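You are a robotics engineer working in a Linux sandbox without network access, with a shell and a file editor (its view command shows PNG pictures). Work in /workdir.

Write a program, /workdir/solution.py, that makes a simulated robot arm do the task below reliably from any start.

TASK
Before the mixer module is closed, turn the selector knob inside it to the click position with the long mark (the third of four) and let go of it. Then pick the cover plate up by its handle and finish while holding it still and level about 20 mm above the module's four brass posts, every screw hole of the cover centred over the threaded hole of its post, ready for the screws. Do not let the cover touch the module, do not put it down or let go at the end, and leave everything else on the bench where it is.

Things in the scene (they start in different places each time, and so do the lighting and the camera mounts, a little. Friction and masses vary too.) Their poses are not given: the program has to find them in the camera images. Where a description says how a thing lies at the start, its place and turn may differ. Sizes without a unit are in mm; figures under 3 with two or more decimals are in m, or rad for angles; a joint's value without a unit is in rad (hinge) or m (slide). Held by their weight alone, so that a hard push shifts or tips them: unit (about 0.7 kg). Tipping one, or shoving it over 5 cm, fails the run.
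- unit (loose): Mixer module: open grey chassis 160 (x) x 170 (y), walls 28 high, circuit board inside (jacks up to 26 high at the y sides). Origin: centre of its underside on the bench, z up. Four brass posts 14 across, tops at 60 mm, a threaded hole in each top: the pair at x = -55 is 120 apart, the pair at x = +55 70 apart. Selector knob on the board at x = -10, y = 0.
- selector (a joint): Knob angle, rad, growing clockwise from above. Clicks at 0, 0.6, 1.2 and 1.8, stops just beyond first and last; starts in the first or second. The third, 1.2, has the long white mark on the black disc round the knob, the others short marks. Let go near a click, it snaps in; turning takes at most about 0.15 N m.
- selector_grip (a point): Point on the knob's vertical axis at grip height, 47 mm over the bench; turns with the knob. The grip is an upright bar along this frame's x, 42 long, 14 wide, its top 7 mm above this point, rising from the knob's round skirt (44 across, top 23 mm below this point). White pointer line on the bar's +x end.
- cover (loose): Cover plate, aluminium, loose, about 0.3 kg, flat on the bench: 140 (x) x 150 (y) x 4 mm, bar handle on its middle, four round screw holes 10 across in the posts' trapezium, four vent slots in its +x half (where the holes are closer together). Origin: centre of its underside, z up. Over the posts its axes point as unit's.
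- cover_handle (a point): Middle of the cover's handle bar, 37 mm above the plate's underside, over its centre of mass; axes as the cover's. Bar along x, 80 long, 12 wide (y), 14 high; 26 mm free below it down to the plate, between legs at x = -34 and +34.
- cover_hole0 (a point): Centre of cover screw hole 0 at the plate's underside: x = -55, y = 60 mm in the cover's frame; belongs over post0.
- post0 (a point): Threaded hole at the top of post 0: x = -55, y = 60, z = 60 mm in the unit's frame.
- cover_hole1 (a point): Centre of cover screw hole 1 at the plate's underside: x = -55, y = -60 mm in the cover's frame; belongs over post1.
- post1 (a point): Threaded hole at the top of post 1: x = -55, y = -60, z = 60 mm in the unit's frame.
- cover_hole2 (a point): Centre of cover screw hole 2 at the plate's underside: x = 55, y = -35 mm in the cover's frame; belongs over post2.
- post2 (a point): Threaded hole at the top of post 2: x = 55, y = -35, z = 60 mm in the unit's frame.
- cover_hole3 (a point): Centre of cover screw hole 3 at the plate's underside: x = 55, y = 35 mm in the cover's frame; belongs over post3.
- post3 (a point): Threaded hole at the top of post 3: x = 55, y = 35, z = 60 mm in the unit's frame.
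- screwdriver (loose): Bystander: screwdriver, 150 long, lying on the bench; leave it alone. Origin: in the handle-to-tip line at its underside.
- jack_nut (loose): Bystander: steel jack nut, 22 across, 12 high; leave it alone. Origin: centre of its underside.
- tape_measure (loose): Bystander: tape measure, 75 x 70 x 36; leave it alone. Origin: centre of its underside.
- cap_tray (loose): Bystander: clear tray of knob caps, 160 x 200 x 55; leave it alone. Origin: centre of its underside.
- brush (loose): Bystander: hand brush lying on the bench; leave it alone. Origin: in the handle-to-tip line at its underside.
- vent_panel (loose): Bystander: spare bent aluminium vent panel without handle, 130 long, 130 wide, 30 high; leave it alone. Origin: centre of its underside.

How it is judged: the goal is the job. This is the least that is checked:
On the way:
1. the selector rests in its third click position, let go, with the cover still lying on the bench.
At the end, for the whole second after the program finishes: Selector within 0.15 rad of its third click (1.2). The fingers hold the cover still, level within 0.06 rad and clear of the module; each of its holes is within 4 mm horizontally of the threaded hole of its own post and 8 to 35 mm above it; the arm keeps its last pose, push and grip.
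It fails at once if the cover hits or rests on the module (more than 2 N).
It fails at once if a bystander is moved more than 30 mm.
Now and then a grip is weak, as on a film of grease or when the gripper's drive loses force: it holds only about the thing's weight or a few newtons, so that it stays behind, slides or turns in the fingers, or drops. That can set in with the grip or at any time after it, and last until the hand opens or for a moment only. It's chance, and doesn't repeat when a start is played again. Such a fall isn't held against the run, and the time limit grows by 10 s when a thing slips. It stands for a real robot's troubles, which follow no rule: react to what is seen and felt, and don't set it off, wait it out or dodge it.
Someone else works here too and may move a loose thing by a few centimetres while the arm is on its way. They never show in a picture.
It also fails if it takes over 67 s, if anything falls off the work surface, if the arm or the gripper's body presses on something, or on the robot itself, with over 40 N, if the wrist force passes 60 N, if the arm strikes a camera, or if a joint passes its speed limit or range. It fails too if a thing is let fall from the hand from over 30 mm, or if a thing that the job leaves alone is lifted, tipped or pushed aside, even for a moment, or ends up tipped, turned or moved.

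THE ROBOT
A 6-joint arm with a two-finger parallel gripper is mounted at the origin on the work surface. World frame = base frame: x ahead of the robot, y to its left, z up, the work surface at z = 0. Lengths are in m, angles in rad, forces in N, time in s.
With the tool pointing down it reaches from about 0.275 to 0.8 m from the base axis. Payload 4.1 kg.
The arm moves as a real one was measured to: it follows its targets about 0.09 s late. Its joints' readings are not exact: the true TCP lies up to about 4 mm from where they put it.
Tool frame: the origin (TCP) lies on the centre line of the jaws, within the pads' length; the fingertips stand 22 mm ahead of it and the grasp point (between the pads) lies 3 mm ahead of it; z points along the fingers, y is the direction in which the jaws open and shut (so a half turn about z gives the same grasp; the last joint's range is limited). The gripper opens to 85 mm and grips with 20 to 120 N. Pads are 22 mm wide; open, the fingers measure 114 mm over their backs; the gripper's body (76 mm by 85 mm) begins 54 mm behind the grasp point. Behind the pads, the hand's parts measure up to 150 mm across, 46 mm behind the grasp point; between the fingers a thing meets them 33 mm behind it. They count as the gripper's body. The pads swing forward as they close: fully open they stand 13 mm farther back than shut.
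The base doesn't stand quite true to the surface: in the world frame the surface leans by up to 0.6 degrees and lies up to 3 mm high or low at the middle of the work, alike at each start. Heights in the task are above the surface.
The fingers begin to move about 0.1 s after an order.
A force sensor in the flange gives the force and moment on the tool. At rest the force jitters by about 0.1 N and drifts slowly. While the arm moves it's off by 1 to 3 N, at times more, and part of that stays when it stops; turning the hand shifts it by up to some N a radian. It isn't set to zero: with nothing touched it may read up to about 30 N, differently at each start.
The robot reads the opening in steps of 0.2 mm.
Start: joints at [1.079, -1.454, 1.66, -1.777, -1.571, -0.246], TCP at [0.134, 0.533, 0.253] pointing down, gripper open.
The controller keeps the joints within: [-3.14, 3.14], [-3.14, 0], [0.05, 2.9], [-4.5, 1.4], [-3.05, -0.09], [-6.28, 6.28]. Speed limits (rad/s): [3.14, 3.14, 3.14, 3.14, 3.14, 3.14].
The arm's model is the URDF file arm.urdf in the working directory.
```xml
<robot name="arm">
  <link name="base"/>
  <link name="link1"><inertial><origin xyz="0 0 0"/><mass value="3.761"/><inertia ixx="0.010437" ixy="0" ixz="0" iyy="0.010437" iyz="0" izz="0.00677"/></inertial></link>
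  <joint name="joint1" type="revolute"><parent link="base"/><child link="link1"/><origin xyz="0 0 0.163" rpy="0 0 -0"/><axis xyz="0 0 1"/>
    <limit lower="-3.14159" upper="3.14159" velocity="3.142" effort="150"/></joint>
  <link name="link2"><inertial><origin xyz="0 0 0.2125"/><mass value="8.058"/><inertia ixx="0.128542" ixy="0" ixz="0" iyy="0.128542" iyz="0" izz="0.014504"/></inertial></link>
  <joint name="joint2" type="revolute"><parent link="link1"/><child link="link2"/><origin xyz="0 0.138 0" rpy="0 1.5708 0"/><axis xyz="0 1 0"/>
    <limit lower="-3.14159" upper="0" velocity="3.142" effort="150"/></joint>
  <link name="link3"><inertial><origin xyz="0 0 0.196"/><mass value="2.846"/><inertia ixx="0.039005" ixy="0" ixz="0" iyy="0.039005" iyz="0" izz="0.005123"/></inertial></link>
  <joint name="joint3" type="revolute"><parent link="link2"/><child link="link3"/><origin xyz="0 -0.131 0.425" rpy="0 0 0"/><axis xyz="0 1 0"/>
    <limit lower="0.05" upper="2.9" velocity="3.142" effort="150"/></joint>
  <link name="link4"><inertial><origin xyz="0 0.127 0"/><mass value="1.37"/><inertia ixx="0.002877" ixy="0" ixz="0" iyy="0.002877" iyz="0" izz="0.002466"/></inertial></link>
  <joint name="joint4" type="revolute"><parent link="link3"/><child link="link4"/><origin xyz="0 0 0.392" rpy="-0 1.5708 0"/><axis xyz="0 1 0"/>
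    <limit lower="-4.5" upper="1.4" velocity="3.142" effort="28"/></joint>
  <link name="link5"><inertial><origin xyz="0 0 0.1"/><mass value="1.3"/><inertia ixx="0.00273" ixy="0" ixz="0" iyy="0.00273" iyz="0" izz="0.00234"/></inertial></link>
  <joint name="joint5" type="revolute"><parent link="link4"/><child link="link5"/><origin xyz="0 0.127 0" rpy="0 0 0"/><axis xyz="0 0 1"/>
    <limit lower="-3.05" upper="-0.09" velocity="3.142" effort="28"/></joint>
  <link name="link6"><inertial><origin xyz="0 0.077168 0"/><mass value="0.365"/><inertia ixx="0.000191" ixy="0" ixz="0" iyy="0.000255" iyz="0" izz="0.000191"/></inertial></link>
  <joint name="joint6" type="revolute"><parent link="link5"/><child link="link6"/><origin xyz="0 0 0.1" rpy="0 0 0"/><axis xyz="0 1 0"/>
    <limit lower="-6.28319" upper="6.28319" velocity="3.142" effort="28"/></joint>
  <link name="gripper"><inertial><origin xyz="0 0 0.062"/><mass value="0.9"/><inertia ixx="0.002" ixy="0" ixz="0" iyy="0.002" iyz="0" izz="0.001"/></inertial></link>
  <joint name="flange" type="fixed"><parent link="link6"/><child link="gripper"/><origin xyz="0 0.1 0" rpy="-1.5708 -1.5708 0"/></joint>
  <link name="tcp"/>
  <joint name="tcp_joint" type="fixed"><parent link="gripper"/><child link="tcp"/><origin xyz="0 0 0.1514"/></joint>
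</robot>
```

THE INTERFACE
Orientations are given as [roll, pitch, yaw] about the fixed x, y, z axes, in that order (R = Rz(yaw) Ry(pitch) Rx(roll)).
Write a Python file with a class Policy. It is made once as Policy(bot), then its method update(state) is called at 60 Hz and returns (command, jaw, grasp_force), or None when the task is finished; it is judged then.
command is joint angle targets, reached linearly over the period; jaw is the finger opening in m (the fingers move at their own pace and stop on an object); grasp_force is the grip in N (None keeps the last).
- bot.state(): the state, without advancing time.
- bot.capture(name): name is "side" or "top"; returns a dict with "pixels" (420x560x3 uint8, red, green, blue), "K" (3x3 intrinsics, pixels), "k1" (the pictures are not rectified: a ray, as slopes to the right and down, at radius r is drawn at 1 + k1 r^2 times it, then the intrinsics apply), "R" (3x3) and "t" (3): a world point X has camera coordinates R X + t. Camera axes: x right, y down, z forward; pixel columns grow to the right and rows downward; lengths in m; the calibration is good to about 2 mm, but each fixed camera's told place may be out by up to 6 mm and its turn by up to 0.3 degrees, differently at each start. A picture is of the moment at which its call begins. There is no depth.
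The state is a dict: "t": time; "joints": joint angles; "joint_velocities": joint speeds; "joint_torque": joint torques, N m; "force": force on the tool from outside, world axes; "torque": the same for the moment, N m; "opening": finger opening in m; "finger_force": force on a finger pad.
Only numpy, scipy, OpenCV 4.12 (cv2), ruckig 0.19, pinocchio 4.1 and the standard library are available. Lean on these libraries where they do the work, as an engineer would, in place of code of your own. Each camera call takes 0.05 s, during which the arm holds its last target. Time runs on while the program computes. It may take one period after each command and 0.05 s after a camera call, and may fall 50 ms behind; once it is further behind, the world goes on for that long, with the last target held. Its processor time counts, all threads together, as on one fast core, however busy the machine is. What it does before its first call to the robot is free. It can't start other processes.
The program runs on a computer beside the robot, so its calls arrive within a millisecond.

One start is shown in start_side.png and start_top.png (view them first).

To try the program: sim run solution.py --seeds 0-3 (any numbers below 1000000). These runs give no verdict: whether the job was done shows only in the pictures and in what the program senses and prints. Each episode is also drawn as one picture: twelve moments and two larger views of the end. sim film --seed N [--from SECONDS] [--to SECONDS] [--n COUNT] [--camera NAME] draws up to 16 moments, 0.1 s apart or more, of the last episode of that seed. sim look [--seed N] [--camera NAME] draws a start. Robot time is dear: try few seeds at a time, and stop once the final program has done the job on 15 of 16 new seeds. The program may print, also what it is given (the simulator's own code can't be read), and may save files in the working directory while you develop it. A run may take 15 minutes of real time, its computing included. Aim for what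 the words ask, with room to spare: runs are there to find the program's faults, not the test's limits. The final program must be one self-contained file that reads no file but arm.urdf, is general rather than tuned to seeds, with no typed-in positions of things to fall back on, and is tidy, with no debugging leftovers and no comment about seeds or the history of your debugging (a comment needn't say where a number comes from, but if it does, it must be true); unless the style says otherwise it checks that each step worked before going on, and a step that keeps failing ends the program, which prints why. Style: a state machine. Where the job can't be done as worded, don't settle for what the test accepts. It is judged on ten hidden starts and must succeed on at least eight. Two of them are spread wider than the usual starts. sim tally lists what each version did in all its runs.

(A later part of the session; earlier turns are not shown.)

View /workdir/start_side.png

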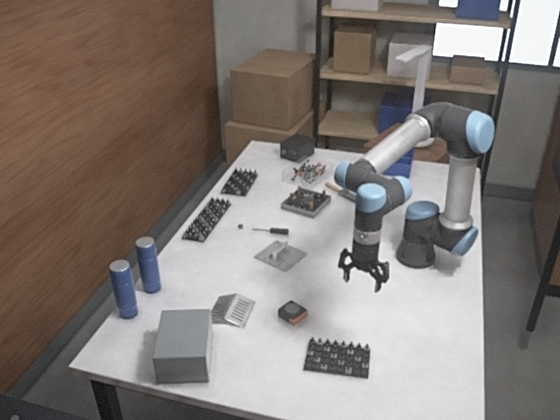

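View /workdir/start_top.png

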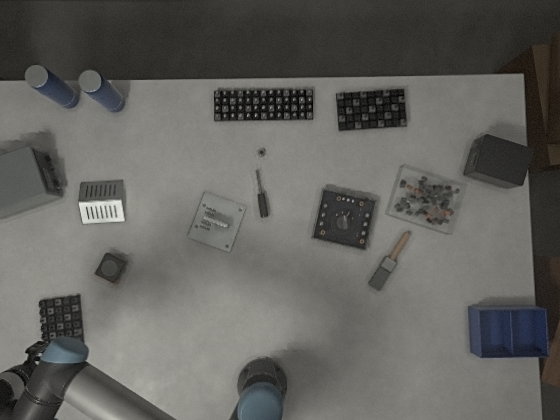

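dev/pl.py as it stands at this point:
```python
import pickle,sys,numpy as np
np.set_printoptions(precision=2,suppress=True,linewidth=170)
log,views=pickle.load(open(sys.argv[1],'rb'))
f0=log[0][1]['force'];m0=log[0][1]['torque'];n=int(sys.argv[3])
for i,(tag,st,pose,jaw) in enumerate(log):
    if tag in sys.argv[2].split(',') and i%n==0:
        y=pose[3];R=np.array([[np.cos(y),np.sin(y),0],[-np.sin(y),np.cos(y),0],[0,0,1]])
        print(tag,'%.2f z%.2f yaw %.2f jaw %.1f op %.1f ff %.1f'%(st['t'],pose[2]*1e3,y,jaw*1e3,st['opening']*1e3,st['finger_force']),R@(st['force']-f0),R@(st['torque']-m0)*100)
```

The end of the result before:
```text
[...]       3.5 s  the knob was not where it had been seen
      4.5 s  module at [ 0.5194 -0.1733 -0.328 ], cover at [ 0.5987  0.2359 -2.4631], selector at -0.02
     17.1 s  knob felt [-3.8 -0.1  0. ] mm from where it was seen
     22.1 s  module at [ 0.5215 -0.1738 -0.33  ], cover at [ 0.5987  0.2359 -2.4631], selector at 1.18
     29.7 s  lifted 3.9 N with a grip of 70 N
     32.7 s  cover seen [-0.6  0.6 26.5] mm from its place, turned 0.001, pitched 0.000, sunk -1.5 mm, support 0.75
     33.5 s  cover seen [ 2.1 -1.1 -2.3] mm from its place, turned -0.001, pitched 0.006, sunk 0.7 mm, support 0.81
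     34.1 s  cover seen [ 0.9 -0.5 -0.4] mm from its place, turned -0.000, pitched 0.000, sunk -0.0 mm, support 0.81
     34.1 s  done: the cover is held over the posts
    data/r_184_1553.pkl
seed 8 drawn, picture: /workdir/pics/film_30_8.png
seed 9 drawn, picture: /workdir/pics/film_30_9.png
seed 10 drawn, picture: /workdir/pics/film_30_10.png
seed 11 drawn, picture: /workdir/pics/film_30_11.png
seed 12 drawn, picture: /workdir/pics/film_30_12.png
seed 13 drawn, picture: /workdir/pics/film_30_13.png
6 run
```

View /workdir/pics/film_30_11.png

```bash
cd /workdir; K=2 python3 dev/t2.py data/r_*; python3 - <<'E'
import pickle,glob,itertools
for f in ['data/r_236_1185.pkl','data/r_017_023.pkl']:
    log,V=pickle.load(open(f,'rb'));print(f,[(k,round(list(g)[0][1]['t'],1)) for k,g in itertools.groupby(log,lambda l:l[0])])
E
python3 dev/pl.py data/r_236_1185.pkl pick_cover,put_back 4 | awk '$2>25 && $2<27.8'
```

View /tmp/s.png

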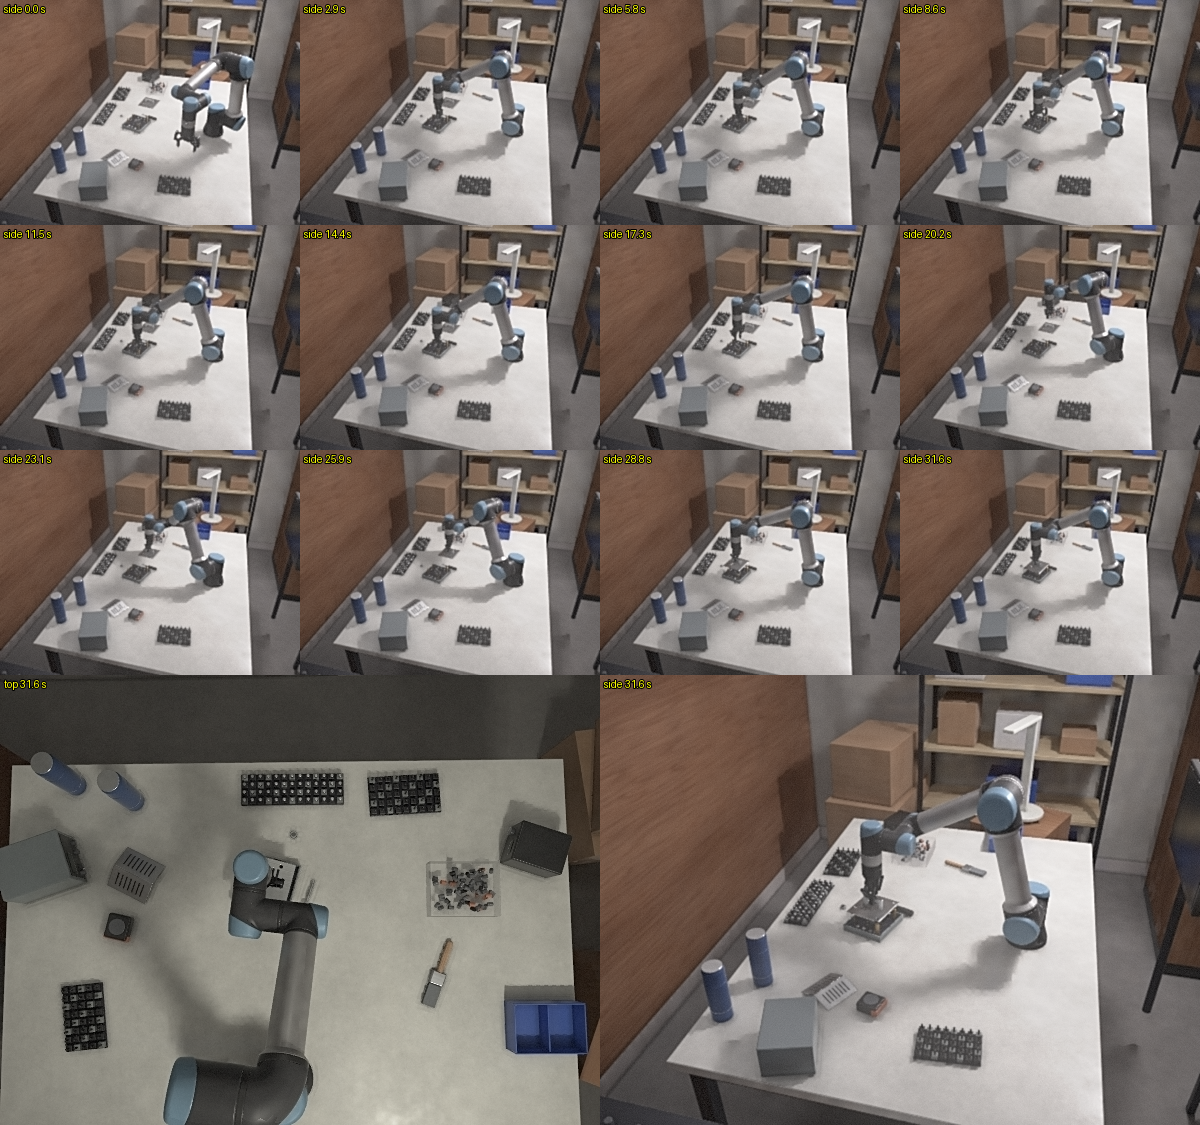

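```text
data/r_017_023.pkl
 unit [ 581.1  213.1 -244. ] [ 1.7 -1.8]
   [-3.1 -0.1  0.3  0.  -9.4]       0.73 | [-2.9  0.   0.   0.   0. ]       0.79 | [-3.1 -0.1  0.3  0.  -9.4]       0.69
   [ -3.    0.3  -0.3   0.  -18.8]  0.75 | [-2.4  0.5  1.1  0.  -1.9]       0.82 | [ -3.2  -0.2  -0.3   0.  -20.6]  0.72
   [ -2.8  -0.   -0.4   0.  -15. ]  0.76 | [-2.2  0.1  0.   0.   0. ]       0.80 | [ -3.3  -0.1  -0.1   0.  -18.8]  0.74
data/r_184_1553.pkl
 unit [ 521.5 -173.8 -330. ] [1.9 0.7]
   [-0.7  0.4  1.5  0.7  0. ]       0.75 | [-0.8 -0.   0.8  0.  -3.8]       0.88 | [0.8 0.  1.3 0.  0. ]            0.68
   [ 1.6 -0.  -0.8  0.   5.6]       0.81 | [ 1.5 -0.   0.   0.   0. ]       0.95 | [ 2.   0.1 -1.   0.   3.8]       0.72
   [1.5 0.  0.  0.  0. ]            0.81 | [1.5 0.  0.1 0.  0. ]            0.96 | [1.4 0.  0.  0.  0. ]            0.72
data/r_236_1185.pkl
 unit [525.4 160.4 257. ] [-0.3  2.4]
   [ 3.7  1.4 -0.3 -0.7  9.4]       0.65 | [ 3.7  1.4  0.3 -0.7  9.4]       0.79 | [ 2.9  0.1 -1.   0.   0. ]       0.57
   [ 2.9  0.1 -1.   0.7  0. ]       0.71 | [ 3.   0.   0.1  0.  -3.8]       0.93 | [ 2.6 -0.  -1.1  0.   0. ]       0.59
   [ 2.8  0.  -1.1  0.7 -1.9]       0.68 | [ 3.  -0.1  0.1  0.  -3.8]       0.87 | [ 2.  -0.  -1.1  0.   0. ]       0.58
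data/r_295_886.pkl
 unit [544.5 150.2 162. ] [-1.3 -0.8]
   [-0.1  0.4  3.1  0.  -9.4]       0.77 | [-0.1  0.6  1.3  0.  -1.9]       0.71 | [ 0.1 -0.1  2.6  0.  -5.6]       0.79
   [ 0.6  0.8  1.5 -0.8  7.5]       0.77 | [-0.   0.7  0.4 -0.8  3.8]       0.68 | [ 0.7 -0.   1.   0.   3.8]       0.82
   [ 0.6  0.9  1.4 -0.8  9.4]       0.77 | [-0.   0.9  0.5 -0.8  3.8]       0.68 | [ 0.8 -0.   1.   0.   3.8]       0.82
data/r_353_235.pkl
 unit [ 473.5  332.1 -305. ] [0.6 3.1]
   [ 1.5  0.9 -0.5  0.   0. ]       0.82 | [1.5 0.4 1.3 0.  0. ]            0.97 | [ 1.5  0.2 -0.9  0.   1.9]       0.69
   [ 2.   0.8 -0.3  0.7  3.8]       0.82 | [ 2.2  0.4  1.3  0.  -3.8]       0.96 | [ 2.   0.3 -0.6  0.   9.4]       0.70
   [ 2.2  0.9 -0.4  0.   1.9]       0.83 | [ 2.3  0.2  1.8  0.  -1.9]       0.98 | [ 2.   0.1 -0.6  0.7  9.4]       0.70
data/r_535_345.pkl
 unit [ 561.7   59.  -272. ] [-4.2 -0.7]
   [ 0.9  1.5 -1.   0.7 11.2]       0.72 | [ 0.5  1.4  1.8  0.  -1.9]       0.79 | [ 2.1  0.2 -2.1  0.7 11.2]       0.69
   [-0.6 -0.3 -1.3  0.  -7.5]       0.76 | [ 0.  -0.1 -0.1  0.   0. ]       0.84 | [-1.1 -0.  -1.   0.  -9.4]       0.73
   [-0.5 -0.5 -2.8  0.   3.8]       0.76 | [-0.7 -0.7 -0.3  0.  -1.9]       0.83 | [-0.4  0.1 -2.4  0.   1.9]       0.73
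data/r_236_1185.pkl [('', 0.0), ('reach_knob', 0.8), ('feel_knob', 4.8), ('turn_knob', 13.3), ('survey', 16.9), ('reach_cover', 18.7), ('pick_cover', 22.9), ('put_back', 26.6), ('survey', 28.5), ('reach_cover', 30.0), ('pick_cover', 33.4), ('carry', 37.1), ('align', 39.3)]
data/r_017_023.pkl [('', 0.0), ('reach_knob', 0.7), ('survey', 3.2), ('reach_knob', 4.9), ('feel_knob', 8.5), ('turn_knob', 16.8), ('survey', 20.8), ('reach_cover', 22.7), ('pick_cover', 26.4), ('put_back', 30.1), ('survey', 31.9), ('reach_cover', 33.5), ('pick_cover', 37.0), ('carry', 40.7), ('align', 43.4)]
pick_cover 25.02 z24.34 yaw 0.28 jaw 30.0 op 30.0 ff 7.8 [ 0.08  4.71 16.21] [111.37  90.78 -35.83]
pick_cover 25.08 z26.24 yaw 0.28 jaw 30.0 op 30.0 ff 4.6 [1.67 2.83 9.47] [ 53.32  51.01 -38.02]
pick_cover 25.15 z31.04 yaw 0.28 jaw 30.0 op 30.0 ff 0.0 [ 2.27  1.72 -1.45] [  3.26  29.37 -39.78]
pick_cover 25.22 z35.63 yaw 0.28 jaw 30.0 op 30.0 ff 0.0 [ 1.8   1.92 -0.96] [  3.66  26.45 -40.44]
pick_cover 25.28 z37.15 yaw 0.28 jaw 30.0 op 30.0 ff 0.0 [ 2.78  1.9  -0.51] [  1.32  27.36 -37.29]
pick_cover 25.35 z37.18 yaw 0.28 jaw 30.0 op 30.0 ff 0.0 [ 2.16  1.57 -0.39] [  2.39  26.62 -40.72]
pick_cover 25.42 z37.18 yaw 0.28 jaw 30.0 op 30.0 ff 0.0 [ 2.18  1.58 -0.16] [  3.96  27.5  -39.24]
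pick_cover 25.48 z37.18 yaw 0.28 jaw 30.0 op 30.0 ff 0.0 [ 2.    1.56 -0.31] [  4.02  26.65 -39.38]
pick_cover 25.55 z37.18 yaw 0.28 jaw 30.0 op 30.0 ff 0.0 [ 2.43  1.53 -0.67] [  2.86  25.05 -38.48]
pick_cover 25.62 z37.18 yaw 0.28 jaw 30.0 op 30.0 ff 0.0 [ 2.55  1.6  -0.48] [  4.27  28.18 -39.47]
pick_cover 25.68 z37.18 yaw 0.28 jaw 0.0 op 30.0 ff 0.0 [ 2.35  1.62 -0.52] [  3.58  27.34 -39.45]
pick_cover 25.75 z37.18 yaw 0.28 jaw 0.0 op 26.5 ff 0.0 [ 2.27  1.57 -0.49] [  4.4   26.73 -39.29]
pick_cover 25.82 z37.18 yaw 0.28 jaw 0.0 op 16.7 ff 2.9 [ 1.78 -4.16  0.07] [-148.77   35.38  -35.79]
pick_cover 25.88 z37.18 yaw 0.28 jaw 0.0 op 10.8 ff 70.9 [2.22 1.99 2.5 ] [ 29.97  34.19 -38.96]
pick_cover 25.95 z37.18 yaw 0.28 jaw 0.0 op 10.8 ff 70.7 [2.44 1.74 2.59] [ 11.06  25.23 -41.06]
pick_cover 26.02 z37.43 yaw 0.28 jaw 0.0 op 10.8 ff 70.7 [2.66 1.56 2.25] [  5.55  22.83 -41.64]
pick_cover 26.08 z40.23 yaw 0.28 jaw 0.0 op 10.8 ff 69.9 [ 2.81  1.86 -3.67] [  8.81  24.37 -40.04]
pick_cover 26.15 z45.75 yaw 0.28 jaw 0.0 op 11.4 ff 30.4 [ 2.99  1.26 -3.96] [  6.76  28.06 -37.88]
pick_cover 26.22 z50.62 yaw 0.28 jaw 0.0 op 11.4 ff 24.9 [ 1.93  2.83 -2.99] [ 18.48  27.05 -40.73]
pick_cover 26.28 z52.15 yaw 0.28 jaw 0.0 op 11.4 ff 21.3 [ 1.39  1.79 -1.62] [ 20.51  27.79 -38.23]
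pick_cover 26.35 z52.18 yaw 0.28 jaw 0.0 op 11.4 ff 19.6 [ 2.06  1.49 -1.85] [ 21.31  26.19 -38.78]
pick_cover 26.42 z52.18 yaw 0.28 jaw 0.0 op 11.4 ff 22.9 [ 2.52  1.24 -2.13] [  5.62  25.4  -40.35]
pick_cover 26.48 z52.18 yaw 0.28 jaw 0.0 op 11.2 ff 26.6 [ 2.35  1.15 -2.67] [  6.19  22.67 -40.57]
pick_cover 26.55 z52.18 yaw 0.28 jaw 0.0 op 11.2 ff 26.6 [ 2.73  1.32 -2.35] [  5.27  21.68 -38.86]
pick_cover 26.62 z52.18 yaw 0.28 jaw 0.0 op 11.2 ff 26.6 [ 2.61  1.13 -2.43] [  4.86  23.84 -40.52]
put_back 26.68 z52.18 yaw 0.28 jaw 0.0 op 11.2 ff 26.6 [ 2.48  1.25 -2.11] [  5.95  20.35 -40.51]
put_back 26.75 z52.18 yaw 0.28 jaw 0.0 op 11.2 ff 26.6 [ 2.54  1.58 -2.35] [  6.21  22.48 -39.68]
put_back 26.82 z52.10 yaw 0.28 jaw 0.0 op 11.2 ff 26.6 [ 2.63  1.38 -2.22] [  6.37  23.23 -40.79]
put_back 26.88 z50.82 yaw 0.28 jaw 0.0 op 11.2 ff 27.3 [1.67 2.52 2.79] [ 40.03  45.3  -40.54]
put_back 26.95 z49.15 yaw 0.28 jaw 0.0 op 11.2 ff 27.9 [2.42 2.55 2.83] [ 46.14  29.68 -40.54]
put_back 27.02 z47.49 yaw 0.28 jaw 0.0 op 11.2 ff 29.3 [1.78 2.83 3.32] [ 39.85  27.26 -41.11]
put_back 27.08 z45.82 yaw 0.28 jaw 0.0 op 11.2 ff 30.9 [2.55 2.25 3.53] [ 41.39  28.46 -38.35]
put_back 27.15 z44.15 yaw 0.28 jaw 0.0 op 11.2 ff 32.6 [2.46 2.57 4.62] [ 42.44  28.5  -39.35]
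put_back 27.22 z42.49 yaw 0.28 jaw 0.0 op 11.2 ff 34.4 [2.57 2.56 4.68] [ 41.7   29.42 -39.61]
put_back 27.28 z40.82 yaw 0.28 jaw 0.0 op 11.2 ff 36.3 [2.93 3.21 4.56] [ 44.14  28.1  -41.41]
put_back 27.35 z39.15 yaw 0.28 jaw 0.0 op 11.4 ff 28.0 [2.75 2.15 3.47] [ 31.78  29.34 -40.71]
put_back 27.42 z37.56 yaw 0.28 jaw 0.0 op 11.4 ff 27.4 [2.34 2.88 2.68] [ 31.22  28.19 -39.84]
put_back 27.48 z37.18 yaw 0.28 jaw 0.0 op 11.6 ff 27.3 [2.88 1.86 3.22] [ 17.74  27.44 -38.96]
put_back 27.55 z37.18 yaw 0.28 jaw 36.0 op 11.6 ff 27.3 [2.6  1.74 3.37] [ 21.64  29.09 -39.54]
put_back 27.62 z37.18 yaw 0.28 jaw 36.0 op 15.1 ff 0.0 [2.46 1.24 0.24] [  1.98  28.11 -39.09]
put_back 27.68 z37.18 yaw 0.28 jaw 36.0 op 24.9 ff 0.0 [2.64 1.31 0.61] [  1.59  29.87 -39.28]
put_back 27.75 z37.18 yaw 0.28 jaw 36.0 op 34.7 ff 0.0 [2.49 1.46 0.26] [  2.33  29.11 -38.01]
```

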